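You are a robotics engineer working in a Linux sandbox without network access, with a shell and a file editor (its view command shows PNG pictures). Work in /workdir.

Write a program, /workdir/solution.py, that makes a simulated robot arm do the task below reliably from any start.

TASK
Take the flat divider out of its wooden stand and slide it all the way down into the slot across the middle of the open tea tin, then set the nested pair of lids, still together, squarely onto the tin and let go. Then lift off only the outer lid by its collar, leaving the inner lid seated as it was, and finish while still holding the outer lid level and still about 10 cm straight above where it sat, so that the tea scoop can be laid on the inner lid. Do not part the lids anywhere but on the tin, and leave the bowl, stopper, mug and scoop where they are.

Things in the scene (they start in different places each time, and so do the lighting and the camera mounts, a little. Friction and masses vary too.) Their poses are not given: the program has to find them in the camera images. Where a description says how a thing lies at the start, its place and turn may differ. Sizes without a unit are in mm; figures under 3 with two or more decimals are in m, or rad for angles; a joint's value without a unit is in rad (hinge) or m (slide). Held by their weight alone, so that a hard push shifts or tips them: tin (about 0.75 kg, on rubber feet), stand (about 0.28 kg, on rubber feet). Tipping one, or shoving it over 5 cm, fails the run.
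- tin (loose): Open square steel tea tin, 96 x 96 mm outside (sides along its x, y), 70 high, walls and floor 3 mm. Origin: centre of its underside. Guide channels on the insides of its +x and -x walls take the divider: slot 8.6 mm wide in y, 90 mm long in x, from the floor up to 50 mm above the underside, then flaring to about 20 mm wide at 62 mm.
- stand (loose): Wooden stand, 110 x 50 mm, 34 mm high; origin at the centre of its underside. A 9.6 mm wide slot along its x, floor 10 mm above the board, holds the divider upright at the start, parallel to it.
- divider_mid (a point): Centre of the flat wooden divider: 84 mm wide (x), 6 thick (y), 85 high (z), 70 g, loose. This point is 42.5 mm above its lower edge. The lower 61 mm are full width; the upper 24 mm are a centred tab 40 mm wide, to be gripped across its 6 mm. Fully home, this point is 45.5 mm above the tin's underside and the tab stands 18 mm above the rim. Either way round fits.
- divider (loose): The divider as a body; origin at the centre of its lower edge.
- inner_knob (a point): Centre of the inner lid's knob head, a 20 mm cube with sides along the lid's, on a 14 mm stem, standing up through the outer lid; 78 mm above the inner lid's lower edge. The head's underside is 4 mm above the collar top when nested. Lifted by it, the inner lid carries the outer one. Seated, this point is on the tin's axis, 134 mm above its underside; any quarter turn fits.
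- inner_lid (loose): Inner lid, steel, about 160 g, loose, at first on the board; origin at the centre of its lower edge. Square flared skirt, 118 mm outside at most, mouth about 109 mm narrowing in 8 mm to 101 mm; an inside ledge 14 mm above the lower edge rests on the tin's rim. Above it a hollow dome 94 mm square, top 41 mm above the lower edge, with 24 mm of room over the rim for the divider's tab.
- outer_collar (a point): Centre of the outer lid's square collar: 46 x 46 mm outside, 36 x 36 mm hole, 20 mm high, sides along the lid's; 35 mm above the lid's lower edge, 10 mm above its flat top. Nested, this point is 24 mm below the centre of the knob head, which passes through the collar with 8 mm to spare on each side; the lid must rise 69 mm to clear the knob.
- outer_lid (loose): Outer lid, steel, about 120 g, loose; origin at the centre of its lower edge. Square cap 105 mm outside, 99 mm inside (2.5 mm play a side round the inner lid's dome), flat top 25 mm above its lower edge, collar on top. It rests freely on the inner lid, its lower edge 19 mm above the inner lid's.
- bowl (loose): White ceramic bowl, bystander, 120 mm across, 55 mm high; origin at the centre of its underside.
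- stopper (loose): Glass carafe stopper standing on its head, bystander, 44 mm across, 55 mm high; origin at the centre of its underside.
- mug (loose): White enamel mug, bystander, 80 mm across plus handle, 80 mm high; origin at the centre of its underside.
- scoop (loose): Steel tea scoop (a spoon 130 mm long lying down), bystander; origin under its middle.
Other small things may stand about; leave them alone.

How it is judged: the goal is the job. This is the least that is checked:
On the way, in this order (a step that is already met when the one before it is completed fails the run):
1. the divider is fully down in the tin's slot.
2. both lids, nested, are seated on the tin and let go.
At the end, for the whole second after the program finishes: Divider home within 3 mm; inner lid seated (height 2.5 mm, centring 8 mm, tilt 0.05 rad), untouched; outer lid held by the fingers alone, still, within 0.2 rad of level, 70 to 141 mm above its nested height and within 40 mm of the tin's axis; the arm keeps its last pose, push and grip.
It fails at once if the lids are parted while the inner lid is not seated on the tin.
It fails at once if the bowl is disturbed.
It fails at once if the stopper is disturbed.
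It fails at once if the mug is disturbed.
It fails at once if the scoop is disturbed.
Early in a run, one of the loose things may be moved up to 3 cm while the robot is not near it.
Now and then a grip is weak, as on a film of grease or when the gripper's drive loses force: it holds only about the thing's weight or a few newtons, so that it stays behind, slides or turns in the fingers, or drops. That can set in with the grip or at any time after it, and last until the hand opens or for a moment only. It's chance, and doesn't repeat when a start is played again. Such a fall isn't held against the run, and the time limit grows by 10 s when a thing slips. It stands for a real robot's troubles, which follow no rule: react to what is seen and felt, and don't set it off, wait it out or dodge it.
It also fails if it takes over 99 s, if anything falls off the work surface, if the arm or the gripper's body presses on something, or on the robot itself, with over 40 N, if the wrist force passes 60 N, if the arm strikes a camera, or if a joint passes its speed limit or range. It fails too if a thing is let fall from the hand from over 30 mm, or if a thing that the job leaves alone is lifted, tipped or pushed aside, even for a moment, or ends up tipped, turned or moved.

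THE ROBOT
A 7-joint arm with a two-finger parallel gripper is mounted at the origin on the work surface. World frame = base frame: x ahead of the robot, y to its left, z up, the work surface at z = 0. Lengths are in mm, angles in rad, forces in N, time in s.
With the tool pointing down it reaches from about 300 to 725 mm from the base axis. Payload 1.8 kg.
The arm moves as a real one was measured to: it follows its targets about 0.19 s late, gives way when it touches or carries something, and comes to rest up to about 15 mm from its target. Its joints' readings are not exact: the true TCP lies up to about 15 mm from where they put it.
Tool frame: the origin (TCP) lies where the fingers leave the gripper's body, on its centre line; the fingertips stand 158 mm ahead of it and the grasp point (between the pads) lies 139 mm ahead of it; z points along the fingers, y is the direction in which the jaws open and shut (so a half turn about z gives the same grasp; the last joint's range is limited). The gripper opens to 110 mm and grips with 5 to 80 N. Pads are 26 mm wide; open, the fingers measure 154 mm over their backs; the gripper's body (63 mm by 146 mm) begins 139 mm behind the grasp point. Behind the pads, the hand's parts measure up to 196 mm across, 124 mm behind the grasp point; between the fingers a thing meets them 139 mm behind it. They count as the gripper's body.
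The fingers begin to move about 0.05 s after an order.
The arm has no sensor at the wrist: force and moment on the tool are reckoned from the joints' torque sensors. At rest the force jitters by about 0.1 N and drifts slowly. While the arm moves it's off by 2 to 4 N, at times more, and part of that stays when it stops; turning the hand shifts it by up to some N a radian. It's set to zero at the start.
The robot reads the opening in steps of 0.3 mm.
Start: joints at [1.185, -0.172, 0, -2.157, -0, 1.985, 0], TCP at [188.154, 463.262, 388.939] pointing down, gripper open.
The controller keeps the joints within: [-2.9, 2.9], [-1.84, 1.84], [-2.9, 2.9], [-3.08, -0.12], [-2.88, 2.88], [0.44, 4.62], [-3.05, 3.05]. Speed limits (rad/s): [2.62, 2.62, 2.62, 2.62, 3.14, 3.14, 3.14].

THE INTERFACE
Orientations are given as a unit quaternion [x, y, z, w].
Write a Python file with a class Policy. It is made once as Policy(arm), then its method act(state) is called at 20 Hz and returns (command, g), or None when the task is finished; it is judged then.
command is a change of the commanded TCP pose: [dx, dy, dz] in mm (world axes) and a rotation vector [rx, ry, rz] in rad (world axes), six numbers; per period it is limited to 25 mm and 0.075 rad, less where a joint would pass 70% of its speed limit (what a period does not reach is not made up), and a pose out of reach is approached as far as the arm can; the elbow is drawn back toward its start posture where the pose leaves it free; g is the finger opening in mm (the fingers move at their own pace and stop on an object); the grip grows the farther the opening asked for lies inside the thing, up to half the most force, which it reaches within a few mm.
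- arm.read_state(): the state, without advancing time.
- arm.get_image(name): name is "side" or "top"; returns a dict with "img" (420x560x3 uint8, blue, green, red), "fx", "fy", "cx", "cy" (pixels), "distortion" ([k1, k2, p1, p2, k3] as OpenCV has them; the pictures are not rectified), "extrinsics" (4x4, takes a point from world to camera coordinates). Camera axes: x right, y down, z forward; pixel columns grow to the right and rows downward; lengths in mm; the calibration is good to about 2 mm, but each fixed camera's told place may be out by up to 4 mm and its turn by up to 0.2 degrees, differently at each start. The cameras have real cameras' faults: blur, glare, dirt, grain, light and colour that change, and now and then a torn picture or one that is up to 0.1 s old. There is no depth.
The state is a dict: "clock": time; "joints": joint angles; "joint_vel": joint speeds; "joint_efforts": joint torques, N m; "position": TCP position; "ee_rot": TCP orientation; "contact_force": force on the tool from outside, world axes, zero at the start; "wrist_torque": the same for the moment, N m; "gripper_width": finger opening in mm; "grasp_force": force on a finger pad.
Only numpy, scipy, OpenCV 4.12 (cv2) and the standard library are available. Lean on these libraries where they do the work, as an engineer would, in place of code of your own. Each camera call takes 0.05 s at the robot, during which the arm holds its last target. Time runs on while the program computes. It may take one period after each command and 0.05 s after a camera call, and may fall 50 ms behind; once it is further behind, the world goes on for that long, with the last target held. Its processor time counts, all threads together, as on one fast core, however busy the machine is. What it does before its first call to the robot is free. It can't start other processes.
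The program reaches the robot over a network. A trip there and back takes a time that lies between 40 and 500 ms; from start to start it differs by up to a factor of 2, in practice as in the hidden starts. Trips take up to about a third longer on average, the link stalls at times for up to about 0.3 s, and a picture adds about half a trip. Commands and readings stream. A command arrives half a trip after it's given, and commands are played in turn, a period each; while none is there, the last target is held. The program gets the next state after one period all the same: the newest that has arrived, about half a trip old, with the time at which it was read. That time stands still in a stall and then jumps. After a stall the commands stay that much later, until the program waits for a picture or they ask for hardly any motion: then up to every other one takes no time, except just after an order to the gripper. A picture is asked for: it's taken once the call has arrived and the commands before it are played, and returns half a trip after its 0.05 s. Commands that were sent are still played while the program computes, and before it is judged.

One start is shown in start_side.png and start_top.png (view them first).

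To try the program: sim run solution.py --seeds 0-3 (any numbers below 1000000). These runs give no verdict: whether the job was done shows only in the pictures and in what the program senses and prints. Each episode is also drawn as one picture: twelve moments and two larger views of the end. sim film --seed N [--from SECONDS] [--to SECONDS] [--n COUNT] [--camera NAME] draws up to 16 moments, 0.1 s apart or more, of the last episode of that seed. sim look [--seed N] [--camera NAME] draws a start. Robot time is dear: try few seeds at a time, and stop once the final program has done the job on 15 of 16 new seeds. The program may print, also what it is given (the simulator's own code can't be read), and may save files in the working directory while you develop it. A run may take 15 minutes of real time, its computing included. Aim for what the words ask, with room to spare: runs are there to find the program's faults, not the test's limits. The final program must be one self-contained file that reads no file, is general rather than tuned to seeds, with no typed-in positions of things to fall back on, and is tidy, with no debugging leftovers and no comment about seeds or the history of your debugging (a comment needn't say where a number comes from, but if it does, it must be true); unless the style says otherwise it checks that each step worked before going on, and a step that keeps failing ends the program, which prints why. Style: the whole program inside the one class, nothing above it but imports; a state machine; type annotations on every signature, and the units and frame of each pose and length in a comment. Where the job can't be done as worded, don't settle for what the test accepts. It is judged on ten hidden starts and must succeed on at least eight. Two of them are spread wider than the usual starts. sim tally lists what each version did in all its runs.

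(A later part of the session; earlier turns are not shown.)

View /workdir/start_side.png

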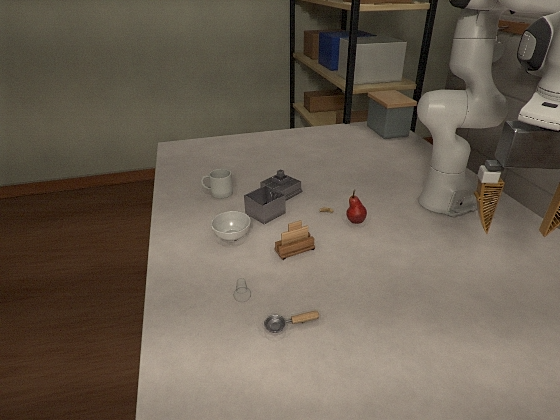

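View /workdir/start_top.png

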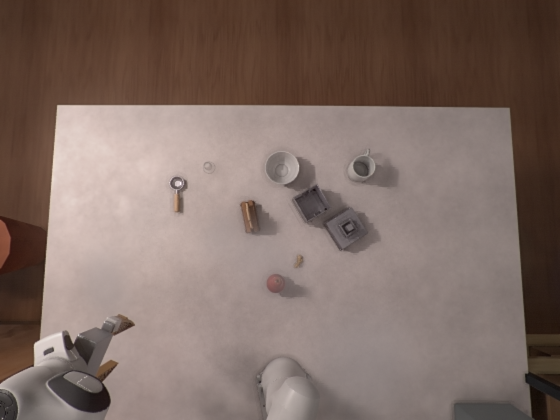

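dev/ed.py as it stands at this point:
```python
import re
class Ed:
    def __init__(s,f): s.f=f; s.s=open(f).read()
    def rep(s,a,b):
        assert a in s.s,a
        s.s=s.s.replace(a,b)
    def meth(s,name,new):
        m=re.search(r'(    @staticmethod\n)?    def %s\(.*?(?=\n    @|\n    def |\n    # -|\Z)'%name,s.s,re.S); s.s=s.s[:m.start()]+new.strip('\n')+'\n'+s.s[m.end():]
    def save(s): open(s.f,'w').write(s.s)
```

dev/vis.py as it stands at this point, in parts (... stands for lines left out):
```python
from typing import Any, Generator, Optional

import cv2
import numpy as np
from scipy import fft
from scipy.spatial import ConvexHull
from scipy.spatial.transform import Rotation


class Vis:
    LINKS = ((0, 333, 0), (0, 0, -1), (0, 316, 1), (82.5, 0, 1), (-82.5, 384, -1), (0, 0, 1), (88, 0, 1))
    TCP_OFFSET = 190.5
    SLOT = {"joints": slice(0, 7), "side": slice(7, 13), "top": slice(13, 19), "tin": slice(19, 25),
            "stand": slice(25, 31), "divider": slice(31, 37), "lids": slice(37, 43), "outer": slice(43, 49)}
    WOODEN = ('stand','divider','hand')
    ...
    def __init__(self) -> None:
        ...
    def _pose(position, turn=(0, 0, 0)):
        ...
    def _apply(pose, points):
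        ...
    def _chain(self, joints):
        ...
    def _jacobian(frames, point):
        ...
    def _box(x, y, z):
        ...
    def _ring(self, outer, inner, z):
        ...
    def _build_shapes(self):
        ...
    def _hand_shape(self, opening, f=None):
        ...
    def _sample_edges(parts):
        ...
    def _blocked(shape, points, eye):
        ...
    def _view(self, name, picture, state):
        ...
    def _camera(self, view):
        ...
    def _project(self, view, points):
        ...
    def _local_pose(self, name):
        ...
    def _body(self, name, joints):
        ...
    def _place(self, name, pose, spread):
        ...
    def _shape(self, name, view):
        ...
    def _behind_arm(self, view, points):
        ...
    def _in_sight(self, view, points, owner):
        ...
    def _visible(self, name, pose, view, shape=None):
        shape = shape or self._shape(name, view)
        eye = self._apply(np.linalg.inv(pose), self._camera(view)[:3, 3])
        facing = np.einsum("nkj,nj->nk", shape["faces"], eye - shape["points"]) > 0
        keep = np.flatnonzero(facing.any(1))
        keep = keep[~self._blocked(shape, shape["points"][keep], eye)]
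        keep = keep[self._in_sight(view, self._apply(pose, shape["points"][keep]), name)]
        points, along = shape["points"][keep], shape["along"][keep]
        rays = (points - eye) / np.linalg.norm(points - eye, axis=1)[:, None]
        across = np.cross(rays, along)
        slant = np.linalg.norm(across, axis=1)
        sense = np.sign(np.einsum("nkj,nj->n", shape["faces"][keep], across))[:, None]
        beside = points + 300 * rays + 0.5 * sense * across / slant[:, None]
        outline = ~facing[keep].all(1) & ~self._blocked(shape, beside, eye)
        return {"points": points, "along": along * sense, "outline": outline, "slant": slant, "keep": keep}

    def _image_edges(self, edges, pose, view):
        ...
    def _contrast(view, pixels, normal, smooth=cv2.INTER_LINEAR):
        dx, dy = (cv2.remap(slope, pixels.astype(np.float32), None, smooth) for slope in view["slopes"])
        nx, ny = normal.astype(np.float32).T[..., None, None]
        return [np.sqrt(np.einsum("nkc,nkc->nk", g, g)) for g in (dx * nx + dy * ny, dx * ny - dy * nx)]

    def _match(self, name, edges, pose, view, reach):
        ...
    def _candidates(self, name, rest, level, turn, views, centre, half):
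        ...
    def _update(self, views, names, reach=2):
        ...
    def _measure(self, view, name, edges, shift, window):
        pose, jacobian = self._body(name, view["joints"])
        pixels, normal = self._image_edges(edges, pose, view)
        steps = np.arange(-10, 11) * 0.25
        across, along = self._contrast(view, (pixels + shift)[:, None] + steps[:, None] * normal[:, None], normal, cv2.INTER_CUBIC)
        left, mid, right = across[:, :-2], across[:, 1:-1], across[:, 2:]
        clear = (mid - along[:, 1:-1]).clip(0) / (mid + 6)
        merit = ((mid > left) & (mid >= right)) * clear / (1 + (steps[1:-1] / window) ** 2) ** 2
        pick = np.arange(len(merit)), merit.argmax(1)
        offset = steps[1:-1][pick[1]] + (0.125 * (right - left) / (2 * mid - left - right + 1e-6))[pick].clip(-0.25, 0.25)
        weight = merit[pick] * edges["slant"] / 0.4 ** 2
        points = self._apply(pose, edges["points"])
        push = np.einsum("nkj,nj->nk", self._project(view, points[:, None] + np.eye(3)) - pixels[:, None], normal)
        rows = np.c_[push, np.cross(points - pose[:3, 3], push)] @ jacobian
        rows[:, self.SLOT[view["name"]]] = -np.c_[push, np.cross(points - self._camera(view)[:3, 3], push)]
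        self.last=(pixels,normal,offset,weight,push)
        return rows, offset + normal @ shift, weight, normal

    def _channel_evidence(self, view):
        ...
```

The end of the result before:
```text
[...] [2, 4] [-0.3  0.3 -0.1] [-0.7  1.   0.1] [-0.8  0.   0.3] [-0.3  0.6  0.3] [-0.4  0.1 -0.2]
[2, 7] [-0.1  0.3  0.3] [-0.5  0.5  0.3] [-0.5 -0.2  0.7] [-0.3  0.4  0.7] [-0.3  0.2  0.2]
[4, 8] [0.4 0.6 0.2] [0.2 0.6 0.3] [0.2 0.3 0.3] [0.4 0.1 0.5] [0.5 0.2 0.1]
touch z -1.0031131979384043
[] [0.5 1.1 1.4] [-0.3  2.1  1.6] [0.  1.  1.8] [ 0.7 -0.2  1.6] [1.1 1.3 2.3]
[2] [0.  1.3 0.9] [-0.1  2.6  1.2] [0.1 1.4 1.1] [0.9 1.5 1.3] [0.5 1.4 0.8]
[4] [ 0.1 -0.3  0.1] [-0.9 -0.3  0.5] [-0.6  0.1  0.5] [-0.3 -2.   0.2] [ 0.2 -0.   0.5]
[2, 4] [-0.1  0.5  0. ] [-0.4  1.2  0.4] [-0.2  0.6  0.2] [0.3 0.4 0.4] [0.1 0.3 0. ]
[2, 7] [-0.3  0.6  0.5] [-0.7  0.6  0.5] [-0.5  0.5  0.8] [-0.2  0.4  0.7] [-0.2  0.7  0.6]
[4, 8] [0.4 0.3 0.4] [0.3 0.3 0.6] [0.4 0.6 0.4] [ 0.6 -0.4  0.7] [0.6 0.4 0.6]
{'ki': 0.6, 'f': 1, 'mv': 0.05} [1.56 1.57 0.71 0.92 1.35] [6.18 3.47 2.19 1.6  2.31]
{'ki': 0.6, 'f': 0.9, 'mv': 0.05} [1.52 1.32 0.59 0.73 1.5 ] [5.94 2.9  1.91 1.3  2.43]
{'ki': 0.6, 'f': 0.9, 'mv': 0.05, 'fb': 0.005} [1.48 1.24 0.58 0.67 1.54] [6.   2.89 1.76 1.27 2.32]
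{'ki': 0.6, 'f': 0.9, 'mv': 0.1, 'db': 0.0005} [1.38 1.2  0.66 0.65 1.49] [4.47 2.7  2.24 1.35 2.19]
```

```bash
cd /workdir; cat > solution.py <<'E'
from collections import Counter, deque
from typing import Any, Generator, Optional

import cv2
import numpy as np
from numpy.typing import ArrayLike
from scipy import fft
from scipy.spatial import ConvexHull


class Policy:
    """Puts the divider into the tea tin, seats the nested lids and lifts the outer lid off.

    State machine: survey, calibrate, pick_divider, insert_divider, pick_lids, seat_lids,
    lift_outer, done; recover is entered when a thing is lost from the hand. Each state is a
    generator that yields one command per period and returns the name of the next state.

    One Kalman filter holds the errors of the joint readings and of the cameras and the poses of
    the things. It is fed by matching the outlines of the things and of the hand to the pictures.

    Lengths are in mm, angles in rad, forces in N, times in s. A pose is a 4x4 matrix and a twist
    is a shift and a rotation vector; both are in the world frame unless a comment names another.
    """

    Steps = Generator[np.ndarray, None, Any]

    PERIOD = 0.05
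    MAX_TRIES = 5
    # Per joint: offset along x (mm), offset along z (mm), quarter turns about x (modified DH).
    LINKS = ((0, 333, 0), (0, 0, -1), (0, 316, 1), (82.5, 0, 1), (-82.5, 384, -1), (0, 0, 1), (88, 0, 1))
    TCP_OFFSET = 190.5  # mm along z of the last joint's frame
    FINGERTIP = 158.0  # mm along z of the tool frame
    # The arm's give: joint springs (N m/rad), tool springs (N/m, N m/rad), joint friction (N m).
    JOINT_SPRINGS = np.diag([40.0, 30, 50, 25, 35, 25, 10])
    TOOL_SPRINGS = np.diag([400.0, 400, 400, 15, 15, 15])
    FRICTION = np.array([0.5, 0.64, 0.45, 0.73, 0.77, 0.57, 0.35])
    SAG = 1.7  # N, downward load that the arm does not carry by itself
    TO_SI = np.array([1e-3, 1e-3, 1e-3, 1, 1, 1])  # twist in mm and rad -> m and rad
    LEVER = np.array([1, 1, 1, 200, 200, 200])  # twist -> mm at the far end of a held thing

    CLEARANCE = 130.0  # mm, world z of the lowest point of hand or load while travelling
    WORKSPACE = ((500.0, 0.0), (250.0, 480.0))  # mm, world xy: centre and half size of the area searched
    # Hand poses that show the fingers to both cameras: TCP (mm, world), yaw, tilt (world axes).
    SHOW_POSES = (((420, 290, 330), 1.2, (-0.45, 0, 0)), ((440, -130, 330), 0.3, (0, -0.6, 0)))
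    RIM = 70.0  # mm, z in the tin frame
    DIVIDER_HOME = 3.0  # mm, z of the divider's origin in the tin frame
    LIDS_HOME = 56.0  # mm, z of the inner lid's origin in the tin frame
    LIFT = 100.0  # mm, world z, of the outer lid above where it sat
    # Per thing: z of the fingertips in its frame, width gripped, opening on approach (all mm).
    GRIPS = {"divider": (53.0, 6.0, 36.0), "lids": (67.5, 20.0, 50.0), "outer": (48.0, 46.0, 72.0)}
    # Per thing on the board: world z of its origin and of its plainest outline (mm), symmetry (rad).
    RESTS = {"tin": (0.0, 70.0, np.pi / 2), "lids": (0.0, 44.0, np.pi / 2), "stand": (10.0, 10.0, np.pi)}
    WOODEN = ("stand", "divider", "hand")  # warmer in colour than the board
    GOOD_MATCH = 0.3
    # Filter state: joint errors, then one twist per camera and thing (tool axes while it is held).
    SLOTS = {"joints": slice(0, 7), **{name: slice(7 + 6 * i, 13 + 6 * i) for i, name in enumerate(
        ("side", "top", "tin", "stand", "divider", "lids", "outer"))}}

    def __init__(self, arm: Any) -> None:
        cv2.setNumThreads(1)
        self.arm = arm
        self.shapes = self._build_shapes()
        self.est = np.zeros(49)
        self.cov = np.diag(np.r_[[0.008] * 7, ([2.5] * 3 + [0.002] * 3) * 2, np.ones(30)] ** 2)
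        self.anchors: dict[str, np.ndarray] = {}  # pose per thing that its twist in the filter adds to
        self.held: Optional[str] = None
        self.lost = ""
        self.stand_pose = np.eye(4)
        self.opening = 110.0  # mm, ordered
        self.tries: Counter = Counter()
        self.trouble = ""
        self.state = arm.read_state()
        self.sent = self._hand()  # TCP pose that the commands so far add up to
        self.path = deque([self.sent] * 14, maxlen=14)  # wanted TCP poses of the last periods
        self.trim = np.zeros(6)  # twist, integral of the pose error
        self.lean = np.zeros(7)  # share of each joint's friction that is being made up for
        self.steps = self._enter("survey")

    def act(self, state: dict) -> Optional[tuple[np.ndarray, float]]:
        self.state = state
        if self.held and state["gripper_width"] < self.GRIPS[self.held][1] - 3:
            self.lost, self.held = self.held, None
            del self.anchors[self.lost]
            self.steps = self._enter(self._retry("recover", f"the {self.lost} slipped out of the fingers"))
        while self.steps is not None:
            try:
                return next(self.steps), self.opening
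            except StopIteration as end:
                self.steps = self._enter(end.value)
        return None

    # ------------------------------------------------------------------ states

    def _enter(self, name: str) -> Optional[Steps]:
        self.tries[name] += 1
        if name == "done":
            print("Done: divider home, inner lid seated, outer lid held above it.")
        elif name == "failed" or self.tries[name] > self.MAX_TRIES:
            print(f"Giving up: {self.trouble}.")
        else:
            return getattr(self, "_state_" + name)()
        return None

    def _retry(self, name: str, trouble: str) -> str:
        """Reports what went wrong and passes on the name of the state that deals with it."""
        self.trouble = trouble
        print(f"{self.state['clock']:.1f} s: {trouble}")
        return name

    def _state_survey(self) -> Steps:
        """Finds the things and tells which walls of the tin carry the channels."""
        yield from self._hold(0.05)
        views = self._take_views("side", "top")
        self.anchors.clear()
        for name, (height, level, turn) in self.RESTS.items():
            poses = self._candidates(name, self._pose((0, 0, height)), level, turn, views[1:], *self.WORKSPACE)
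            if not self._adopt(name, poses, views, 4, self._resting_spread(6, 0.08)):
                return self._retry("survey", f"the {name} was not found")
        self._update(views, list(self.RESTS))
        self._update(views, ["hand"])
        evidence = sum(self._channel_evidence(view) for view in views)
        if abs(evidence) < 0.2:
            return self._retry("survey", "the tin's channels were not seen")
        if evidence < 0:
            self.anchors["tin"] = self.anchors["tin"] @ self._pose(turn=(0, 0, np.pi / 2))
        self._restart_path()
        return "calibrate"

    def _state_calibrate(self) -> Steps:
        """Shows the fingers to both cameras, which pins down the errors of the joint readings."""
        self.opening = 80.0
        for index in range(len(self.SHOW_POSES)):
            yield from self._show(index)
            if "hand" not in (yield from self._look("side", "top")):
                return self._retry("calibrate", "the fingers were not seen")
        return "pick_divider"

    def _state_pick_divider(self) -> Steps:
        source = "stand" if "stand" in self.anchors else "divider"
        yield from self._hover("divider", source, np.pi)
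        if source not in (yield from self._look("side", "top")):
            self.lost = "divider"
            return self._retry("recover", "the divider is not where it was")
        if source == "stand":
            self.stand_pose = self._where(source)
        if not (yield from self._grip("divider", source, np.pi)):
            return self._retry("pick_divider", "no firm grip on the divider")
        yield from self._glide(self._raised(32), 50)
        return "insert_divider"

    def _state_insert_divider(self) -> Steps:
        if not (yield from self._bring_over_tin(self.RIM + 20, np.pi)):
            return self._retry("insert_divider", "the divider and the tin were not both seen")
        if not (yield from self._lower_into_tin(self.DIVIDER_HOME, self.RIM - 9, np.pi)):
            return self._retry("insert_divider", "the divider did not go down the slot")
        yield from self._release(self.DIVIDER_HOME, 28)
        return "pick_lids"

    def _state_pick_lids(self) -> Steps:
        yield from self._hover("lids", "lids", np.pi / 2)
        if "lids" not in (yield from self._look("side", "top")):
            self.lost = "lids"
            return self._retry("recover", "the lids are not where they were")
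        if self._height_in_tin("divider") > self.DIVIDER_HOME + 4:
            return self._retry("pick_divider", "the divider stands too high in the tin")
        if not (yield from self._grip("lids", "lids", np.pi / 2)):
            return self._retry("pick_lids", "no firm grip on the knob")
        return "seat_lids"

    def _state_seat_lids(self) -> Steps:
        if not (yield from self._bring_over_tin(self.RIM + 30, np.pi / 2)):
            return self._retry("seat_lids", "the lids and the tin were not both seen")
        if not (yield from self._lower_into_tin(self.LIDS_HOME, self.RIM - 2, np.pi / 2)):
            return self._retry("seat_lids", "the lids did not go down over the rim")
        yield from self._release(self.LIDS_HOME, self.GRIPS["outer"][2])
        yield from self._hold(0.6)
        return "lift_outer"

    def _state_lift_outer(self) -> Steps:
        if "lids" not in (yield from self._look("side")) or self._height_in_tin("lids") > self.LIDS_HOME + 4:
            return self._retry("pick_lids", "the lids are not seated")
        if not (yield from self._grip("outer", "lids", np.pi / 2)):
            return self._retry("lift_outer", "no firm grip on the collar")
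        yield from self._glide(self._raised(28), 22)
        yield from self._glide(self._raised(self.LIFT - 28), 55)
        yield from self._hold(0.4)
        if "outer" not in (yield from self._look("side")):
            return self._retry("failed", "the outer lid is not seen in the hand")
        yield from self._hold(0.2)
        return "done"

    def _state_recover(self) -> Steps:
        yield from self._glide(self._raised(40), 100)
        yield from self._show(int(self._hand()[1, 3] > 80))
        self._take_views("side", "top")
        return "failed"

    # ------------------------------------------------------------------ handling

    def _show(self, index: int) -> Steps:
        position, yaw, tilt = self.SHOW_POSES[index]
        yield from self._glide(self._pose(position, tilt) @ self._pose(turn=(0, 0, yaw)) @ self._pose(turn=(np.pi, 0, 0)))
        yield from self._hold(0.45)

    def _facing(self, pose: np.ndarray, turn: float) -> np.ndarray:
        """The pose, turned about its z by the multiple of turn that suits the wrist best."""
        options = [pose @ self._pose(turn=(0, 0, angle)) for angle in np.arange(0, 6.2, turn)]
        liked = self.path[-1][:2, 0] + 0.8 * pose[:2, 3] / np.linalg.norm(pose[:2, 3])
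        return max(options, key=lambda option: option[:2, 0] @ liked)

    def _grip_pose(self, name: str, source: str, turn: float, above: float = 0.0) -> np.ndarray:
        """TCP pose for gripping name, which shares its frame with source, backed off by above (mm)."""
        reach = self.GRIPS[name][0] + self.FINGERTIP + above
        return self._facing(self._where(source), turn) @ self._pose((0, 0, reach), (np.pi, 0, 0))

    def _hover(self, name: str, source: str, turn: float) -> Steps:
        yield from self._travel(self._grip_pose(name, source, turn, 50), self.GRIPS[name][2])
        yield from self._hold(0.45)

    def _grip(self, name: str, source: str, turn: float) -> Steps:
        """Goes down round the thing and closes on it; returns whether it is firmly held."""
        _, width, self.opening = self.GRIPS[name]
        start, goal = self.path[-1], self._grip_pose(name, source, turn)
        if np.linalg.norm(self._twist(goal, start)[[0, 1, 5]] * self.LEVER[[0, 1, 5]]) > 10:
            yield from self._glide(self._moved(goal, (0, 0, start[2, 3] - goal[2, 3], 0, 0, 0)))
        if (yield from self._glide(goal, 55, force_limit=10)):
            yield from self._settle(1.0)
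            yield from self._move_fingers(width - 8, 90)
            self.opening = max(width - 15, 0)
            yield from self._hold(0.6)
            if abs(self.state["gripper_width"] - width) < 3 and self.state["grasp_force"] > 12:
                self._restart_path()
                self._take_over(name, self._facing(self._where(source), turn))
                del self.anchors[source if source != name else "_"]
                return True
            yield from self._move_fingers(self.GRIPS[name][2], 90)
        yield from self._glide(start, 80)
        return False

    def _take_over(self, name: str, pose: np.ndarray) -> None:
        """Ties the thing to the hand; the jaws have centred it along the tool's y."""
        x, _, z = (np.linalg.inv(self._hand()) @ pose)[:3, 3]
        self._place(name, self._pose((x, 0, z), (np.pi, 0, 0)), (1.2, 0.3, 1.2, 0.004, 0.012, 0.004))
        self.anchors["_"] = np.eye(4)
        self.held = name

    def _over_tin(self, height: float, turn: float) -> np.ndarray:
        """TCP pose that puts the held thing's origin on the tin's axis, at height (mm, tin frame)."""
        return self._facing(self._where("tin"), turn) @ self._pose((0, 0, height)) @ np.linalg.inv(self._local_pose(self.held))

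    def _height_in_tin(self, name: str) -> float:
        return float(self._where(name)[2, 3] - self._where("tin")[2, 3])

    def _bring_over_tin(self, height: float, turn: float) -> Steps:
        """Carries the held thing over the tin; returns whether both were seen there."""
        yield from self._travel(self._over_tin(height, turn))
        yield from self._hold(0.45)
        return {self.held, "tin"} <= (yield from self._look("side"))

    def _lower_into_tin(self, home: float, guided: float, turn: float) -> Steps:
        """Lowers the held thing to home; below guided the tin steers it (both mm, z in the tin frame)."""
        start = self.path[-1]
        yield from self._glide(self._over_tin(self.RIM + 7, turn), 45)
        yield from self._settle(0.8)
        rest = self.state["contact_force"][2]
        while (wanted := self.path[-1][2, 3] - self._over_tin(home, turn)[2, 3]) > -4:
            free = self._height_in_tin(self.held) > guided
            if self.state["contact_force"][2] - rest > (8 if free else 16):
                break
            speed = 45 if 12 < wanted < 45 and not free else 22
            yield self._servo(self._raised(-speed * self.PERIOD), steer=self._height_in_tin(self.held) > self.RIM + 1)
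        else:
            yield from self._hold(0.55)
        self._restart_path()
        if self._height_in_tin(self.held) < home + 3:
            return True
        yield from self._glide(self._raised(start[2, 3] - self.path[-1][2, 3]), 50)
        return False

    def _release(self, home: float, opening: float) -> Steps:
        """Takes the load off the arm and lets go of the thing, which sits at home (mm, tin frame)."""
        self.lean[:] = 0
        yield from self._hold(0.2)
        name, pose = self.held, self._where(self.held)
        self.held = None
        seat = self._pose((*pose[:2, 3], home), (0, 0, np.arctan2(pose[1, 0], pose[0, 0])))
        self._place(name, seat, (1.5, 1.5, 2.0, 0.015, 0.015, 0.015))
        yield from self._move_fingers(opening, 70)

    # ------------------------------------------------------------------ motion

    def _servo(self, wanted: np.ndarray, steer: bool = True) -> np.ndarray:
        """One command toward the wanted TCP pose; with steer off the arm is left to give way.

        Each joint's friction is made up for in the direction in which it has to move. The
        readings are late, so the error is taken against the nearest of the earlier wanted poses.
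        """
        frames = self._chain(self.state["joints"] + self.est[:7])
        jacobian = self._jacobian(frames, frames[7, :3, 3]) * self.TO_SI[:, None]
        inverse = np.linalg.pinv(jacobian) * self.TO_SI
        advance = inverse @ self._twist(wanted, self.path[-1])
        self.path.append(wanted)
        self.lean += advance / 0.001
        if steer and np.linalg.norm(self._twist(wanted, self.path[0]) * self.LEVER) < 60:
            errors = np.array([self._twist(self.path[i], frames[7]) for i in range(9)]) * self.LEVER
            error = errors[np.linalg.norm(errors, axis=1).argmin()]
            behind, speed = inverse @ (error / self.LEVER), self.state["joint_vel"]
            nudge = np.where(abs(speed) < 0.004, (behind - behind.clip(-7e-4, 7e-4)) / 0.008, 0.1 * np.sign(speed))
            self.lean += nudge * (abs(advance) < 1e-4)
            self.trim += 0.6 * self.PERIOD * error.clip(-4, 4) / self.LEVER
        self.lean = self.lean.clip(-1, 1)
        springs = jacobian.T @ self.TOOL_SPRINGS @ jacobian + self.JOINT_SPRINGS
        give = jacobian @ np.linalg.solve(springs, self.FRICTION * self.lean + self.SAG * jacobian[2]) / self.TO_SI
        misreading = self._twist(self._chain(self.state["joints"])[7], frames[7])
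        command = self._twist(self._moved(wanted, give + self.trim + misreading), self.sent)
        command /= max(1, np.linalg.norm(command[:3]) / 24.9, np.linalg.norm(command[3:]) / 0.074)
        self.sent = self._moved(self.sent, command)
        return command

    def _restart_path(self) -> None:
        """Makes the pose that the hand has now the wanted one."""
        self.path.extend([self._hand()] * self.path.maxlen)

    def _raised(self, rise: float) -> np.ndarray:
        """The wanted TCP pose, rise (mm) higher along world z."""
        return self._pose((0, 0, rise)) @ self.path[-1]

    def _glide(self, goal: np.ndarray, speed: float = 300.0, force_limit: float = np.inf) -> Steps:
        """Moves straight to the TCP pose at a mean speed (mm/s); returns False if it met something."""
        start, rest = self.path[-1], self.state["contact_force"]
        twist = self._twist(goal, start)
        length, angle = np.linalg.norm(twist[:3]), np.linalg.norm(twist[3:])
        duration = max(length / speed, np.sqrt(length / 250), angle / 0.9, (length / 400 + angle) / 1.35)
        for share in np.linspace(0, 1, int(duration / self.PERIOD) + 2)[1:]:
            if np.linalg.norm(self.state["contact_force"] - rest) > force_limit:
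                return False
            yield self._servo(self._moved(start, twist * share ** 2 * (3 - 2 * share)))
        return True

    def _travel(self, goal: np.ndarray, opening: Optional[float] = None) -> Steps:
        """Goes to the TCP pose over the top of everything, and sets the opening (mm) on the way."""
        level = self.CLEARANCE + (self._local_pose(self.held)[2, 3] if self.held else self.FINGERTIP)
        if np.linalg.norm(self._twist(goal, self.path[-1])[[0, 1, 5]] * self.LEVER[[0, 1, 5]]) > 20:
            if self.path[-1][2, 3] < level:
                yield from self._glide(self._raised(level - self.path[-1][2, 3]), 130)
            self.opening = self.opening if opening is None else opening
            yield from self._glide(self._pose((0, 0, max(level - goal[2, 3], 0))) @ goal)
        yield from self._glide(goal, 100)

    def _hold(self, duration: float) -> Steps:
        for _ in range(round(duration / self.PERIOD)):
            yield self._servo(self.path[-1], steer=False)

    def _settle(self, tolerance: float) -> Steps:
        """Steers until the spot just ahead of the fingertips rests within tolerance (mm) of its goal."""
        calm = 0
        for _ in range(50):
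            miss = (self.path[-1] - self._hand())[:3] @ (0, 0, 185, 1)
            calm = calm + 1 if np.linalg.norm(miss * (1, 1, 0.7)) < tolerance else 0
            if calm == 4:
                return
            yield self._servo(self.path[-1])

    def _move_fingers(self, opening: float, speed: float) -> Steps:
        """Ramps the ordered opening (mm) at speed (mm/s) while the arm stands."""
        start, opening = self.state["gripper_width"], max(opening, 0)
        for self.opening in np.linspace(start, opening, int(abs(opening - start) / speed / self.PERIOD) + 2)[1:]:
            yield from self._hold(self.PERIOD)

    # ------------------------------------------------------------------ geometry

    @staticmethod
    def _pose(position: ArrayLike = (0, 0, 0), turn: ArrayLike = (0, 0, 0)) -> np.ndarray:
        pose = np.eye(4)
        pose[:3, :3], pose[:3, 3] = cv2.Rodrigues(np.array(turn, float))[0], position
        return pose

    def _moved(self, pose: np.ndarray, twist: ArrayLike) -> np.ndarray:
        """The pose, shifted and turned about its own origin."""
        moved = self._pose(pose[:3, 3] + twist[:3], twist[3:])
        moved[:3, :3] = moved[:3, :3] @ pose[:3, :3]
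        return moved

    @staticmethod
    def _twist(goal: np.ndarray, start: np.ndarray) -> np.ndarray:
        return np.concatenate([(goal - start)[:3, 3], Rotation.from_matrix(goal[:3, :3] @ start[:3, :3].T).as_rotvec()])

    @staticmethod
    def _apply(pose: np.ndarray, points: ArrayLike) -> np.ndarray:
        return np.asarray(points, float) @ pose[:3, :3].T + pose[:3, 3]

    def _chain(self, joints: np.ndarray) -> np.ndarray:
        """Poses of the seven joints and of the TCP."""
        pose, frames = np.eye(4), []
        for (reach, rise, sa), angle in zip(self.LINKS, joints):
            ca, c, s = 1 - abs(sa), np.cos(angle), np.sin(angle)
            pose = pose @ [[c, -s, 0, reach], [s * ca, c * ca, -sa, -rise * sa], [s * sa, c * sa, ca, rise * ca], [0, 0, 0, 1]]
            frames.append(pose)
        return np.array(frames + [pose @ self._pose((0, 0, self.TCP_OFFSET))])

    @staticmethod
    def _jacobian(frames: np.ndarray, point: np.ndarray) -> np.ndarray:
        """Twist at the point (mm, world) per rad of each joint."""
        axes = frames[:7, :3, 2]
        return np.hstack([np.cross(axes, point - frames[:7, :3, 3]), axes]).T

    # ------------------------------------------------------------------ shapes

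    @staticmethod
    def _box(x: ArrayLike, y: ArrayLike, z: ArrayLike) -> np.ndarray:
        """Corners (mm) of a box; x and y are ranges or half sizes, z is a range."""
        x, y = [(-size, size) if np.isscalar(size) else size for size in (x, y)]
        return np.array([(a, b, c) for a in x for b in y for c in z], float)

    def _ring(self, outer: float, inner: float, z: ArrayLike) -> list[np.ndarray]:
        """Four walls of a square tube, by its half sizes (mm)."""
        return [wall for s in (-1, 1) for wall in
                (self._box(outer, (s * inner, s * outer), z), self._box((s * inner, s * outer), inner, z))]

    def _build_shapes(self) -> dict[str, dict]:
        """Convex parts in mm. Stand (with the divider in it): divider frame. Lids, outer: inner lid frame."""
        box = self._box
        divider = [box(42, 3, (0, 61)), box(20, 3, (61, 85))]
        outer = [box(52.5, 52.5, (19, 44))] + self._ring(23, 18, (44, 64))
        inner = [np.vstack([box(58, 58, (0,)), box(53.5, 53.5, (9,))]), box(10, 10, (68, 88))]
        parts = {"tin": self._ring(48, 45, (0, self.RIM)) + [box(45, 45, (0, 3))],
                 "stand": divider + [box(55, 25, (-7, 0)), box(55, (4.8, 17), (0, 24)), box(55, (-17, -4.8), (0, 24))],
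                 "divider": divider, "lids": inner + outer, "outer": outer}
        return {name: self._sample_edges(convex) for name, convex in parts.items()}

    def _hand_shape(self, opening: float) -> dict:
        """Fingers, their mounts and the gripper's body as the cameras see them (mm, tool frame)."""
        profile = ((0, 35.5), (40.5, 35.5), (37, 75), (24.5, 110), (13.3, 135), (3, 158), (0, 158))
        finger = np.array([(x, y, z) for x in (-12.2, 12.2) for y, z in profile])
        mount = self._box(14, (12.5, 41.7), (14.4, 39.6))
        jaws = [(part + (0, opening / 2, 0)) * (1, s, 1) for part in (finger, mount) for s in (-1, 1)]
        return self._sample_edges(jaws + [self._box(23.5, 72.6, (-72.3, 0))])

    @staticmethod
    def _sample_edges(parts: list[np.ndarray]) -> dict:
        """Points every 6 mm along the sharp edges of a union of convex parts, and the parts' planes."""
        hulls, rows = [ConvexHull(part) for part in parts], []
        for index, hull in enumerate(hulls):
            for i, j in zip(*np.nonzero(hull.neighbors > np.arange(len(hull.neighbors))[:, None])):
                one, two = hull.equations[i, :3], hull.equations[hull.neighbors[i, j], :3]
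                if one @ two < 0.9:
                    a, b = hull.points[np.delete(hull.simplices[i], j)]
                    length = np.linalg.norm(b - a)
                    count = int(length / 6)
                    shares = (np.arange(count)[:, None] + 0.5) / max(count, 1)
                    common = np.tile([*(b - a) / length, *one, *two, index], (count, 1))
                    rows.append(np.hstack([a + shares * (b - a), common]))
        rows = np.concatenate(rows)
        planes = [np.unique(hull.equations.round(6), axis=0) for hull in hulls]
        for index, plane in enumerate(planes):
            buried = (rows[:, :3] @ plane[:, :3].T + plane[:, 3]).max(1) < 0.01
            rows = rows[~buried | (rows[:, 12] == index)]
        return {"points": rows[:, :3], "along": rows[:, 3:6], "faces": rows[:, 6:12].reshape(-1, 2, 3),
                "planes": np.concatenate(planes), "parts": np.cumsum([0] + [len(plane) for plane in planes[:-1]])}

    @staticmethod
    def _blocked(shape: dict, points: np.ndarray, eye: np.ndarray) -> np.ndarray:
        """Whether the shape lies between each point and the eye (mm, the shape's frame)."""
        planes = shape["planes"]
        depth = points @ planes[:, :3].T + planes[:, 3] + 0.05
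        slope = (eye - points) @ planes[:, :3].T + 1e-9
        enter = np.maximum.reduceat(np.where(slope < 0, -depth / slope, 0), shape["parts"], axis=1)
        leave = np.minimum.reduceat(np.where(slope > 0, -depth / slope, 1), shape["parts"], axis=1)
        return (enter.clip(0) < leave).any(1)

    # ------------------------------------------------------------------ the filter

    def _hand(self) -> np.ndarray:
        """TCP pose, corrected for the errors of the joint readings."""
        return self._chain(self.state["joints"] + self.est[:7])[7]

    def _local_pose(self, name: str) -> np.ndarray:
        """Pose of a thing: in the tool frame while it is held, else in the world frame."""
        return self._moved(self.anchors[name], self.est[self.SLOTS[name]])

    def _where(self, name: str) -> np.ndarray:
        return self._body(name, self.state["joints"])[0]

    def _body(self, name: str, joints: np.ndarray) -> tuple[np.ndarray, np.ndarray]:
        """Pose of a thing or the hand, and its twist per unit of each filter state."""
        jacobian = np.zeros((6, len(self.est)))
        if name not in ("hand", self.held):
            jacobian[:, self.SLOTS[name]] = np.eye(6)
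            return self._local_pose(name), jacobian
        frames = self._chain(joints + self.est[:7])
        pose = frames[7]
        if name != "hand":
            jacobian[:, self.SLOTS[name]] = np.kron(np.eye(2), pose[:3, :3])
            pose = pose @ self._local_pose(name)
        jacobian[:, :7] = self._jacobian(frames, pose[:3, 3])
        return pose, jacobian

    def _place(self, name: str, pose: np.ndarray, spread: ArrayLike) -> None:
        """Starts a thing afresh at a pose (see _local_pose), with the deviations of its twist."""
        slot = self.SLOTS[name]
        self.anchors[name] = pose
        self.est[slot] = self.cov[slot] = self.cov[:, slot] = 0
        self.cov[slot, slot] = np.diag(np.square(spread))

    @staticmethod
    def _resting_spread(shift: float, yaw: float) -> tuple[float, ...]:
        return shift, shift, 0.1, 0.001, 0.001, yaw

    def _update(self, views: list[dict], names: list[str]) -> set[str]:
        """Iterated Kalman update from the outlines of the named bodies; returns those that were seen."""
        jobs = []
        for view in views:
            for name in names:
                pose, jacobian = self._body(name, view["joints"])
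                edges = self._visible(name, pose, view)
                rows = self._pixel_rows(view, pose, jacobian, np.repeat(pose[None, :3, 3], 2, 0), np.eye(2))
                reach = int(np.clip(np.ceil(3 * np.sqrt(np.diag(rows @ self.cov @ rows.T).max())), 1, 9))
                score, shift, _ = self._match(name, edges, pose, view, reach)
                if score > self.GOOD_MATCH - 0.05:
                    jobs.append((view, name, {key: value[edges["outline"]] for key, value in edges.items()}, shift))
        prior = self.est.copy()
        for sweep, window in enumerate((1.5, 1.2, 0.8, 0.6)):
            info, pull = np.zeros_like(self.cov), np.zeros_like(self.est)
            for view, name, edges, shift in jobs:
                rows, misfit, weight, normal = self._measure(view, name, edges, shift * (sweep == 0), window)
                # All points of one outline share an error of about 0.15 pixels.
                shared = np.linalg.inv((normal.T * weight) @ normal + np.eye(2) / 0.15 ** 2)
                gain = rows.T * weight
                gain = gain - gain @ normal @ shared @ (normal.T * weight)
                info += gain @ rows
                pull += gain @ (misfit + rows @ (self.est - prior))
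            posterior = np.linalg.solve(np.eye(len(prior)) + self.cov @ info, self.cov)
            self.est = prior + posterior @ pull
        self.cov = (posterior + posterior.T) / 2
        return {name for _, name, _, _ in jobs}

    def _pixel_rows(self, view: dict, pose: np.ndarray, jacobian: np.ndarray, points: np.ndarray,
                    normal: np.ndarray) -> np.ndarray:
        """Pixels that each point (mm, world) of a body moves along its normal per unit of each filter state."""
        flow = self._project(view, points[:, None] + np.eye(3)) - self._project(view, points)[:, None]
        push = np.einsum("nkj,nj->nk", flow, normal)
        rows = np.hstack([push, np.cross(points - pose[:3, 3], push)]) @ jacobian
        rows[:, self.SLOTS[view["name"]]] = -np.hstack([push, np.cross(points - self._camera(view)[:3, 3], push)])
        return rows

    def _measure(self, view: dict, name: str, edges: dict, shift: np.ndarray, window: float) -> tuple[np.ndarray, ...]:
        """Finds the picture's edge beside each outline point: rows, misfits (pixels), weights, normals."""
        pose, jacobian = self._body(name, view["joints"])
        pixels, normal = self._image_edges(edges, pose, view)
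        steps = np.arange(-10, 11) * 0.25
        probes = (pixels + shift)[:, None] + steps[:, None] * normal[:, None]
        across, along = self._contrast(view, probes, normal, cv2.INTER_CUBIC)
        left, mid, right = across[:, :-2], across[:, 1:-1], across[:, 2:]
        clarity = (mid - along[:, 1:-1]).clip(0) / (mid + 6)
        merit = ((mid > left) & (mid >= right)) * clarity / (1 + (steps[1:-1] / window) ** 2) ** 2
        pick = np.arange(len(merit)), merit.argmax(1)
        fine = (right - left)[pick] / np.maximum((2 * mid - left - right)[pick], 1e-6) / 8
        misfit = steps[1:-1][pick[1]] + fine.clip(-0.25, 0.25) + normal @ shift
        rows = self._pixel_rows(view, pose, jacobian, self._apply(pose, edges["points"]), normal)
        return rows, misfit, merit[pick] * edges["slant"] / 0.4 ** 2, normal

    # ------------------------------------------------------------------ looking

    def _look(self, *cameras: str) -> Steps:
        """Brings the filter up to date; returns the bodies seen. What has moved is sought and seen again."""
        for _ in range(3):
            before, views = self._hand(), self._take_views(*cameras)
            self.cov[:7, :7] += np.eye(7) * 3e-4 ** 2
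            moved = [name for name in self.anchors if self._has_moved(name, views)]
            missing = [name for name in moved if not self._seek(name, views)]
            before = self._hand()
            seen = self._update(views, [name for name in ("hand", *self.anchors) if name not in missing])
            correction = self._twist(self._hand(), before)
            self.path.extend([self._moved(pose, correction) for pose in self.path])
            yield from self._hold(self.PERIOD)
            if not moved:
                break
        return seen

    def _take_views(self, *cameras: str) -> list[dict]:
        views = []
        for camera in cameras:
            picture = self.arm.get_image(camera)
            self.state = self.arm.read_state()
            views.append(self._view(camera, picture))
        return views

    def _view(self, camera: str, picture: dict) -> dict:
        image = cv2.GaussianBlur(picture["img"].astype(np.float32), (0, 0), 0.6)
        colour = cv2.cvtColor(image, cv2.COLOR_BGR2YCrCb) * np.float32([1, 2, 2])
        return dict(picture, name=camera, colour=colour, joints=np.array(self.state["joints"]),
                    warmth=100 * np.log((image[..., 2] + 10) / (image[..., 0] + 10)),
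                    slopes=[cv2.Scharr(colour, cv2.CV_32F, dx, 1 - dx, scale=1 / 32) for dx in (1, 0)],
                    hand=self._hand_shape(self.state["gripper_width"]))

    def _rate(self, name: str, pose: np.ndarray, views: list[dict], reach: int) -> tuple[float, float]:
        """How well a thing at the pose matches the views, and how many outline points that rests on."""
        scores, _, weights = zip(*(self._match(name, self._visible(name, pose, view), pose, view, reach) for view in views))
        return float(np.dot(scores, weights) / (sum(weights) + 1e-9)), float(sum(weights))

    def _has_moved(self, name: str, views: list[dict]) -> bool:
        pose = self._where(name)
        here, support = self._rate(name, pose, views, int(name == self.held))
        return support > 30 and (here < self.GOOD_MATCH or self._rate(name, pose, views, 3)[0] > here + 0.06)

    def _adopt(self, name: str, poses: list[np.ndarray], views: list[dict], reach: int, spread: ArrayLike) -> bool:
        """Starts the thing afresh at the best matching of the poses, if that one is good enough."""
        ratings = [self._rate(name, pose, views, reach) for pose in poses]
        scores = [score * min(1, support / 30) for score, support in ratings]
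        if max(scores) < self.GOOD_MATCH:
            return False
        parent = self._hand() if name == self.held else np.eye(4)
        self._place(name, np.linalg.inv(parent) @ poses[int(np.argmax(scores))], spread)
        return True

    def _seek(self, name: str, views: list[dict]) -> bool:
        """Searches near where a thing was: in the fingers, on the tin or on the board."""
        pose = self._where(name)
        if name == self.held:
            pad = self._pose((0, 0, self.GRIPS[name][0] + 10))
            poses = [pose @ pad @ self._pose(turn=(0, pitch, 0)) @ np.linalg.inv(pad) for pitch in np.linspace(-0.6, 0.6, 13)]
            return self._adopt(name, poses, views, 7, (7, 0.3, 8, 0.004, 0.08, 0.004))
        if name not in self.RESTS or pose[2, 3] > 20:
            poses = [self._pose((0, 0, rise)) @ pose for rise in range(0, 50, 6)]
            return self._adopt(name, poses, views, 1, (2, 2, 4, 0.05, 0.05, 0.03))
        height, level, turn = self.RESTS[name]
        found = self._candidates(name, self._pose((0, 0, height)), level, turn, views, pose[:2, 3], (50, 50))
        poses = [max((spot @ self._pose(turn=(0, 0, angle)) for angle in np.arange(0, 6.2, turn)),
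                     key=lambda option: option[:2, 0] @ pose[:2, 0]) for spot in found]
        return self._adopt(name, poses + [pose], views, 1, self._resting_spread(5, 0.08))

    def _candidates(self, name: str, rest: np.ndarray, level: float, turn: float, views: list[dict],
                    centre: ArrayLike, half: ArrayLike) -> list[np.ndarray]:
        """Likely poses of a thing that lies as rest does, by the votes of its edges at world z = level.

        The area searched is centre +- half (mm, world xy), the yaws searched run from 0 to turn.
        """
        shape, cell = self.shapes[name], 4.0
        points, along = self._apply(rest, shape["points"]), shape["along"] @ rest[:3, :3].T
        flat = (abs(points[:, 2] - level) < 0.1) & (abs(along[:, 2]) < 0.1)
        spots, headings = points[flat, :2] @ (1, 1j), along[flat, :2] @ (1, 1j)
        margin = int(abs(spots).max() / cell) + 2
        xs, ys = (c + np.arange(-h - margin * cell, h + margin * cell, cell) for c, h in zip(centre, half))
        grid = np.dstack([*np.meshgrid(xs, ys), np.full((len(ys), len(xs)), level)])
        field = np.zeros(grid.shape[:2], np.complex64)  # edge strength at twice the edge's angle
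        for view in views:
            source = view["warmth" if name in self.WOODEN else "colour"]
            plan = cv2.remap(source, np.float32(self._project(view, grid)), None, cv2.INTER_LINEAR)
            slope = (cv2.Scharr(plan, cv2.CV_32F, 1, 0) + 1j * cv2.Scharr(plan, cv2.CV_32F, 0, 1)) / 32
            square = np.atleast_3d(slope ** 2).sum(2)
            field -= square / (abs(square) + 9)
        size = [fft.next_fast_len(n) for n in field.shape]
        spectrum, yaws, votes = fft.fft2(field, size), np.arange(0, turn - 0.01, np.pi / 36), []
        for spin in np.exp(1j * yaws):
            kernel, at = np.zeros(size, np.complex64), spots * spin / cell + margin * (1 + 1j)
            np.add.at(kernel, (at.imag.round().astype(int), at.real.round().astype(int)), (headings * spin) ** 2)
            votes.append(fft.ifft2(spectrum * fft.fft2(kernel).conj()).real)
        votes = np.array(votes)[:, :len(ys) - 2 * margin, :len(xs) - 2 * margin]
        best = votes.max(0)
        peaks = np.argwhere(best == cv2.dilate(best, np.ones((5, 5))))
        return [self._pose((xs[col + margin], ys[row + margin], 0), (0, 0, yaws[votes[:, row, col].argmax()])) @ rest
                for row, col in peaks[np.argsort(-best[tuple(peaks.T)])[:8]]]

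    def _channel_evidence(self, view: dict) -> float:
        """Texture at the middle of the tin's x walls over that of its y walls, as a log ratio."""
        pose = self._where("tin")
        eye = self._apply(np.linalg.inv(pose), self._camera(view)[:3, 3])
        spots = np.array([(x, y, z) for x in (-41, -38, 38, 41) for y in range(-14, 15, 2) for z in (54, 61)], float)
        texture = []  # the spots are in mm, tin frame
        for order in ([0, 1, 2], [1, 0, 2]):
            points, along = spots[:, order], np.array([0, 1, 0])[order]
            seen = ~self._blocked(self.shapes["tin"], points - (0, 0, 5), eye)
            seen &= self._in_sight(view, self._apply(pose, points), "tin")
            if seen.sum() < 20:
                return 0.0
            pixels, normal = self._image_edges({"points": points[seen], "along": along}, pose, view)
            texture.append(np.linalg.norm(self._contrast(view, pixels[:, None], normal)[1]) / np.sqrt(seen.sum()))
        return float(np.log(texture[0] / texture[1]))

    # ------------------------------------------------------------------ pictures

    def _camera(self, view: dict) -> np.ndarray:
        return self._moved(np.linalg.inv(view["extrinsics"]), self.est[self.SLOTS[view["name"]]])

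    def _project(self, view: dict, points: np.ndarray) -> np.ndarray:
        """Pixels of points (mm, world), for any array shape and without projectPoints' costly Jacobian."""
        local = self._apply(np.linalg.inv(self._camera(view)), points)
        x, y = local[..., 0] / local[..., 2], local[..., 1] / local[..., 2]
        k1, k2, p1, p2, k3 = view["distortion"]
        r2 = x * x + y * y
        gain = 1 + r2 * (k1 + r2 * (k2 + r2 * k3)) + 2 * (p1 * y + p2 * x)
        return np.stack([view["fx"] * (x * gain + p2 * r2) + view["cx"], view["fy"] * (y * gain + p1 * r2) + view["cy"]], -1)

    def _in_sight(self, view: dict, points: np.ndarray, owner: str) -> np.ndarray:
        """Whether points (mm, world) are in the picture and not behind the arm or another body."""
        eye, pixels = self._camera(view)[:3, 3], self._project(view, points)
        seen = ((pixels > 4) & (pixels < np.array(view["img"].shape[1::-1]) - 5)).all(1)
        # The arm as a row of balls of 68 mm radius; offsets are in mm, forearm frame and tool frame.
        frames = self._chain(view["joints"] + self.est[:7])
        knots = frames[[1, 3, 4, 6], :3, 3]
        balls = np.vstack([*np.linspace(knots[:-1], knots[1:], 8), self._apply(frames[4], [(0, 70, -150), (0, 60, -50)]),
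                           self._apply(frames[7], [(0, 0, -240), (0, 0, -140), (35, 35, -120)])]) - eye
        ranges = np.linalg.norm(points - eye, axis=1)[:, None]
        depth = (points - eye) / ranges @ balls.T
        seen &= ~((np.square(balls).sum(1) - depth ** 2 < 68 ** 2) & (depth < ranges)).any(1)
        for other in {"hand", *self.anchors} - {owner}:
            back = np.linalg.inv(self._body(other, view["joints"])[0])
            seen &= ~self._blocked(self.shapes.get(other, view["hand"]), self._apply(back, points), self._apply(back, eye))
        return seen

    def _visible(self, name: str, pose: np.ndarray, view: dict) -> dict:
        """Edge points of a body that the camera sees (mm, the body's frame), and which lie on its outline."""
        shape = self.shapes.get(name, view["hand"])
        eye = self._apply(np.linalg.inv(pose), self._camera(view)[:3, 3])
        facing = np.einsum("nkj,nj->nk", shape["faces"], eye - shape["points"]) > 0
        keep = np.flatnonzero(facing.any(1))
        keep = keep[~self._blocked(shape, shape["points"][keep], eye)]
        keep = keep[self._in_sight(view, self._apply(pose, shape["points"][keep]), name)]
        points, along = shape["points"][keep], shape["along"][keep]
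        rays = (points - eye) / np.linalg.norm(points - eye, axis=1)[:, None]
        across = np.cross(rays, along)
        slant = np.linalg.norm(across, axis=1)
        outward = np.sign(np.einsum("nkj,nj->n", shape["faces"][keep], across))[:, None]
        beside = points + 300 * rays + 0.5 * outward * across / slant[:, None]
        outline = ~facing[keep].all(1) & ~self._blocked(shape, beside, eye)
        return {"points": points, "along": along * outward, "outline": outline, "slant": slant}

    def _image_edges(self, edges: dict, pose: np.ndarray, view: dict) -> tuple[np.ndarray, np.ndarray]:
        """Pixels and outward unit normals of edge points."""
        pixels = self._project(view, self._apply(pose, edges["points"]))
        tangent = self._project(view, self._apply(pose, edges["points"] + edges["along"])) - pixels
        return pixels, tangent[:, ::-1] * (-1, 1) / (np.linalg.norm(tangent, axis=1)[:, None] + 1e-9)

    @staticmethod
    def _contrast(view: dict, probes: np.ndarray, normal: np.ndarray, method: int = cv2.INTER_LINEAR) -> list[np.ndarray]:
        """Colour slope across and along each edge, at its row of probes (pixels)."""
        dx, dy = (cv2.remap(slope, np.float32(probes), None, method) for slope in view["slopes"])
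        nx, ny = np.float32(normal).T[..., None, None]
        return [np.sqrt(np.einsum("nkc,nkc->nk", slope, slope)) for slope in (dx * nx + dy * ny, dx * ny - dy * nx)]

    def _match(self, name: str, edges: dict, pose: np.ndarray, view: dict, reach: int) -> tuple[float, np.ndarray, float]:
        """Best score of the edges shifted by up to reach pixels, that shift, and the edges' weight."""
        weight = edges["slant"] * np.where(edges["outline"], 1, 0.3)
        if weight[edges["outline"]].sum() < 10:
            return 0.0, np.zeros(2), 0.0
        pixels, normal = self._image_edges(edges, pose, view)
        shifts = np.mgrid[-reach:reach + 1, -reach:reach + 1].reshape(2, -1).T
        probes = pixels[:, None] + shifts
        across, along = self._contrast(view, probes, normal)
        merit = (across - along) / (across + along + 6)
        if name in self.WOODEN:
            inside, outside = (cv2.remap(view["warmth"], np.float32(probes + step * normal[:, None]), None, cv2.INTER_LINEAR)
                               for step in (-1.5, 1.5))
            rise = (inside - outside) * edges["outline"][:, None]
            merit = 0.6 * merit + 0.6 * rise / (abs(rise) + 10)
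        scores = weight @ merit / weight.sum()
        return float(scores.max()), shifts[scores.argmax()], float(weight.sum())
E
cd dev; python3 - <<'E'
from ed import *
e=Ed('../solution.py')
e.rep("from scipy.spatial import ConvexHull\n","from scipy.spatial import ConvexHull\nfrom scipy.spatial.transform import Rotation\n")
e.rep('''                del self.anchors[source if source != name else "_"]\n''','')
e.rep('''                self._take_over(name, self._facing(self._where(source), turn))
''','''                pose = self._facing(self._where(source), turn)
                del self.anchors[source]
                self._take_over(name, pose)
''')
e.rep('''        self.anchors["_"] = np.eye(4)\n''','')
e.rep("before, views = self._hand(), self._take_views(*cameras)","views = self._take_views(*cameras)")
e.save()
E
cat > wrap.txt <<'E'


import pickle, copy
np.set_printoptions(precision=2, suppress=True, linewidth=220)
Base = Policy
class Policy(Base):
    def __init__(s, arm):
        s.log=[]; s.pics=[]; s.cur=''; super().__init__(arm)
    def _enter(s, name):
        s.cur=name; print('%.1f >> %s'%(s.state['clock'],name)); return super()._enter(name)
    def _view(s, cam, pic):
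        s.pics.append(dict(pic, name=cam, state=s.state, est=s.est.copy(), cov=s.cov.copy(), anchors=dict(s.anchors), held=s.held, cur=s.cur))
        return super()._view(cam, pic)
    def _seek(s, name, views):
        old=s._where(name); r=s._rate(name,old,views,0); ok=super()._seek(name, views)
        print('   seek',name,np.array(r),ok,s._twist(s._where(name),old)); return ok
    def _update(s, views, names):
        seen=super()._update(views,names)
        s.pics[-1]['post']=(s.est.copy(),dict(s.anchors),s.held)
        if s.held: print('   inhand',s.held,s._twist(s._local_pose(s.held),s.anchors[s.held])*[1,1,1,100,100,100],sorted(seen))
        return seen
    def _settle(s,tol):
        t=s.state['clock']; yield from super()._settle(tol)
        print('   settle %.2f'%(s.state['clock']-t),(s.path[-1]-s._hand())[:3]@(0,0,185,1))
    def _release(s,home,op):
        print('   release',s._twist(s._where(s.held),s._facing(s._where('tin'),np.pi/2))*[1,1,1,100,100,100],s.state['contact_force'])
        yield from super()._release(home,op)
    def act(s, st):
        try: out=super().act(st)
        except Exception:
            import traceback; print(traceback.format_exc()); out=None
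        s.log.append(dict(st,cur=s.cur,want=s.path[-1],est=s.est[:7].copy(),held=s.held,g=s.opening,trim=s.trim.copy(),lean=s.lean.copy(),sent=s.sent))
        if out is None:
            tag='%05d'%(int(abs(s.pics[0]['extrinsics'][0][3])*1e4)%100000); print('tag',tag)
            pickle.dump((s.log,s.pics),open('/workdir/data/r_%s.pkl'%tag,'wb'))
        return out
E
cat > go.sh <<'E'
#!/bin/bash
cd /workdir; cat solution.py dev/wrap.txt $2 > dev/run.py; sim run dev/run.py --seeds $1
E
chmod +x go.sh; time ./go.sh 2-3
```

```text
seed 2: ran (59.05 s, 0.97 s of it while the program computed)
  peaks (forces smoothed over 0.04 s; joint_speed as a share of its limit): {'wrist_N': 3.8, 'joint_speed': 0.47}
  printed:
    0.0 >> survey
    0.7 >> calibrate
       seek tin [  0.09 176.27] True [14.   10.   -0.   -0.    0.   -0.03]
    7.4 >> pick_divider
       settle 2.49 [-0.53  2.   -0.  ]
    15.2 >> insert_divider
       inhand divider [-0.45  0.09 -1.63 -0.05  0.01 -0.01] ['divider', 'hand', 'lids', 'tin']
       settle 2.50 [ 1.65  0.   -0.57]
       release [ 1.83  1.48  4.23 -0.1  -0.41  0.17] [-2.98 -1.39  5.04]
    25.1 >> pick_lids
       seek divider [ 0.51 65.87] True [0. 0. 0. 0. 0. 0.]
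       settle 0.54 [-0.7   0.68 -0.01]
    32.5 s: no firm grip on the knob
    32.5 >> pick_lids
       settle 1.70 [0.4  0.33 0.1 ]
    38.7 s: no firm grip on the knob
    38.7 >> pick_lids
       settle 2.50 [-0.93 -0.46 -0.1 ]
    45.6 s: no firm grip on the knob
    45.6 >> pick_lids
       settle 1.58 [ 0.3  -0.54  0.32]
    51.6 s: no firm grip on the knob
    51.6 >> pick_lids
       settle 1.54 [0.18 0.13 0.34]
    57.5 s: no firm grip on the knob
    57.5 >> pick_lids
    Giving up: no firm grip on the knob.
    tag 25639
seed 3: ran (50.82 s, 0.7 s of it while the program computed)
  peaks (forces smoothed over 0.04 s; joint_speed as a share of its limit): {'wrist_N': 4.16, 'joint_speed': 0.46}
  printed:
    0.0 >> survey
    0.6 >> calibrate
       seek tin [  0.22 181.54] True [ 18.   -10.     0.    -0.     0.    -0.01]
    7.2 >> pick_divider
       settle 2.51 [-1.89 -0.69  0.58]
    15.4 >> insert_divider
       inhand divider [-0.48  0.04 -0.9  -0.03  0.09 -0.03] ['divider', 'hand', 'lids', 'tin']
       settle 2.50 [ 0.75 -0.56  0.02]
       release [ 1.   -0.82  3.84  0.38 -0.45 -0.34] [-1.05 -0.96  3.19]
    25.5 >> pick_lids
       settle 0.65 [ 0.04  0.64 -0.43]
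    31.2 >> seat_lids
       inhand lids [ 0.02  0.04 -0.34  0.41  0.22  0.01] ['hand', 'lids', 'tin']
       settle 2.49 [-1.87  0.02  1.61]
       release [-1.64 -0.78 57.5   0.04 -0.11 -0.1 ] [-0.02 -2.39 -0.36]
    40.6 >> lift_outer
       settle 2.50 [ 1.25 -0.03 -1.85]
       seek tin [ 0.29 89.42] True [-10.   -50.     0.02  -0.     0.    -0.02]
       inhand outer [ 0.6  -0.01  0.48 -0.21  0.56  0.02] ['hand', 'outer', 'tin']
       seek divider [-0.01 54.93] False [0. 0. 0. 0. 0. 0.]
       inhand outer [ 0.74 -0.01  0.56 -0.37  0.7   0.01] ['hand', 'outer', 'tin']
       seek divider [-0.   56.86] False [0. 0. 0. 0. 0. 0.]
       inhand outer [ 0.81 -0.02  0.6  -0.49  0.75  0.01] ['hand', 'outer', 'tin']
    49.3 >> done
    Done: divider home, inner lid seated, outer lid held above it.
    tag 23588
seed 2 drawn, picture: /workdir/pics/film_17_2.png
seed 3 drawn, picture: /workdir/pics/film_17_3.png
2 run

real	3m43.603s
user	0m0.087s
sys	0m0.049s
```

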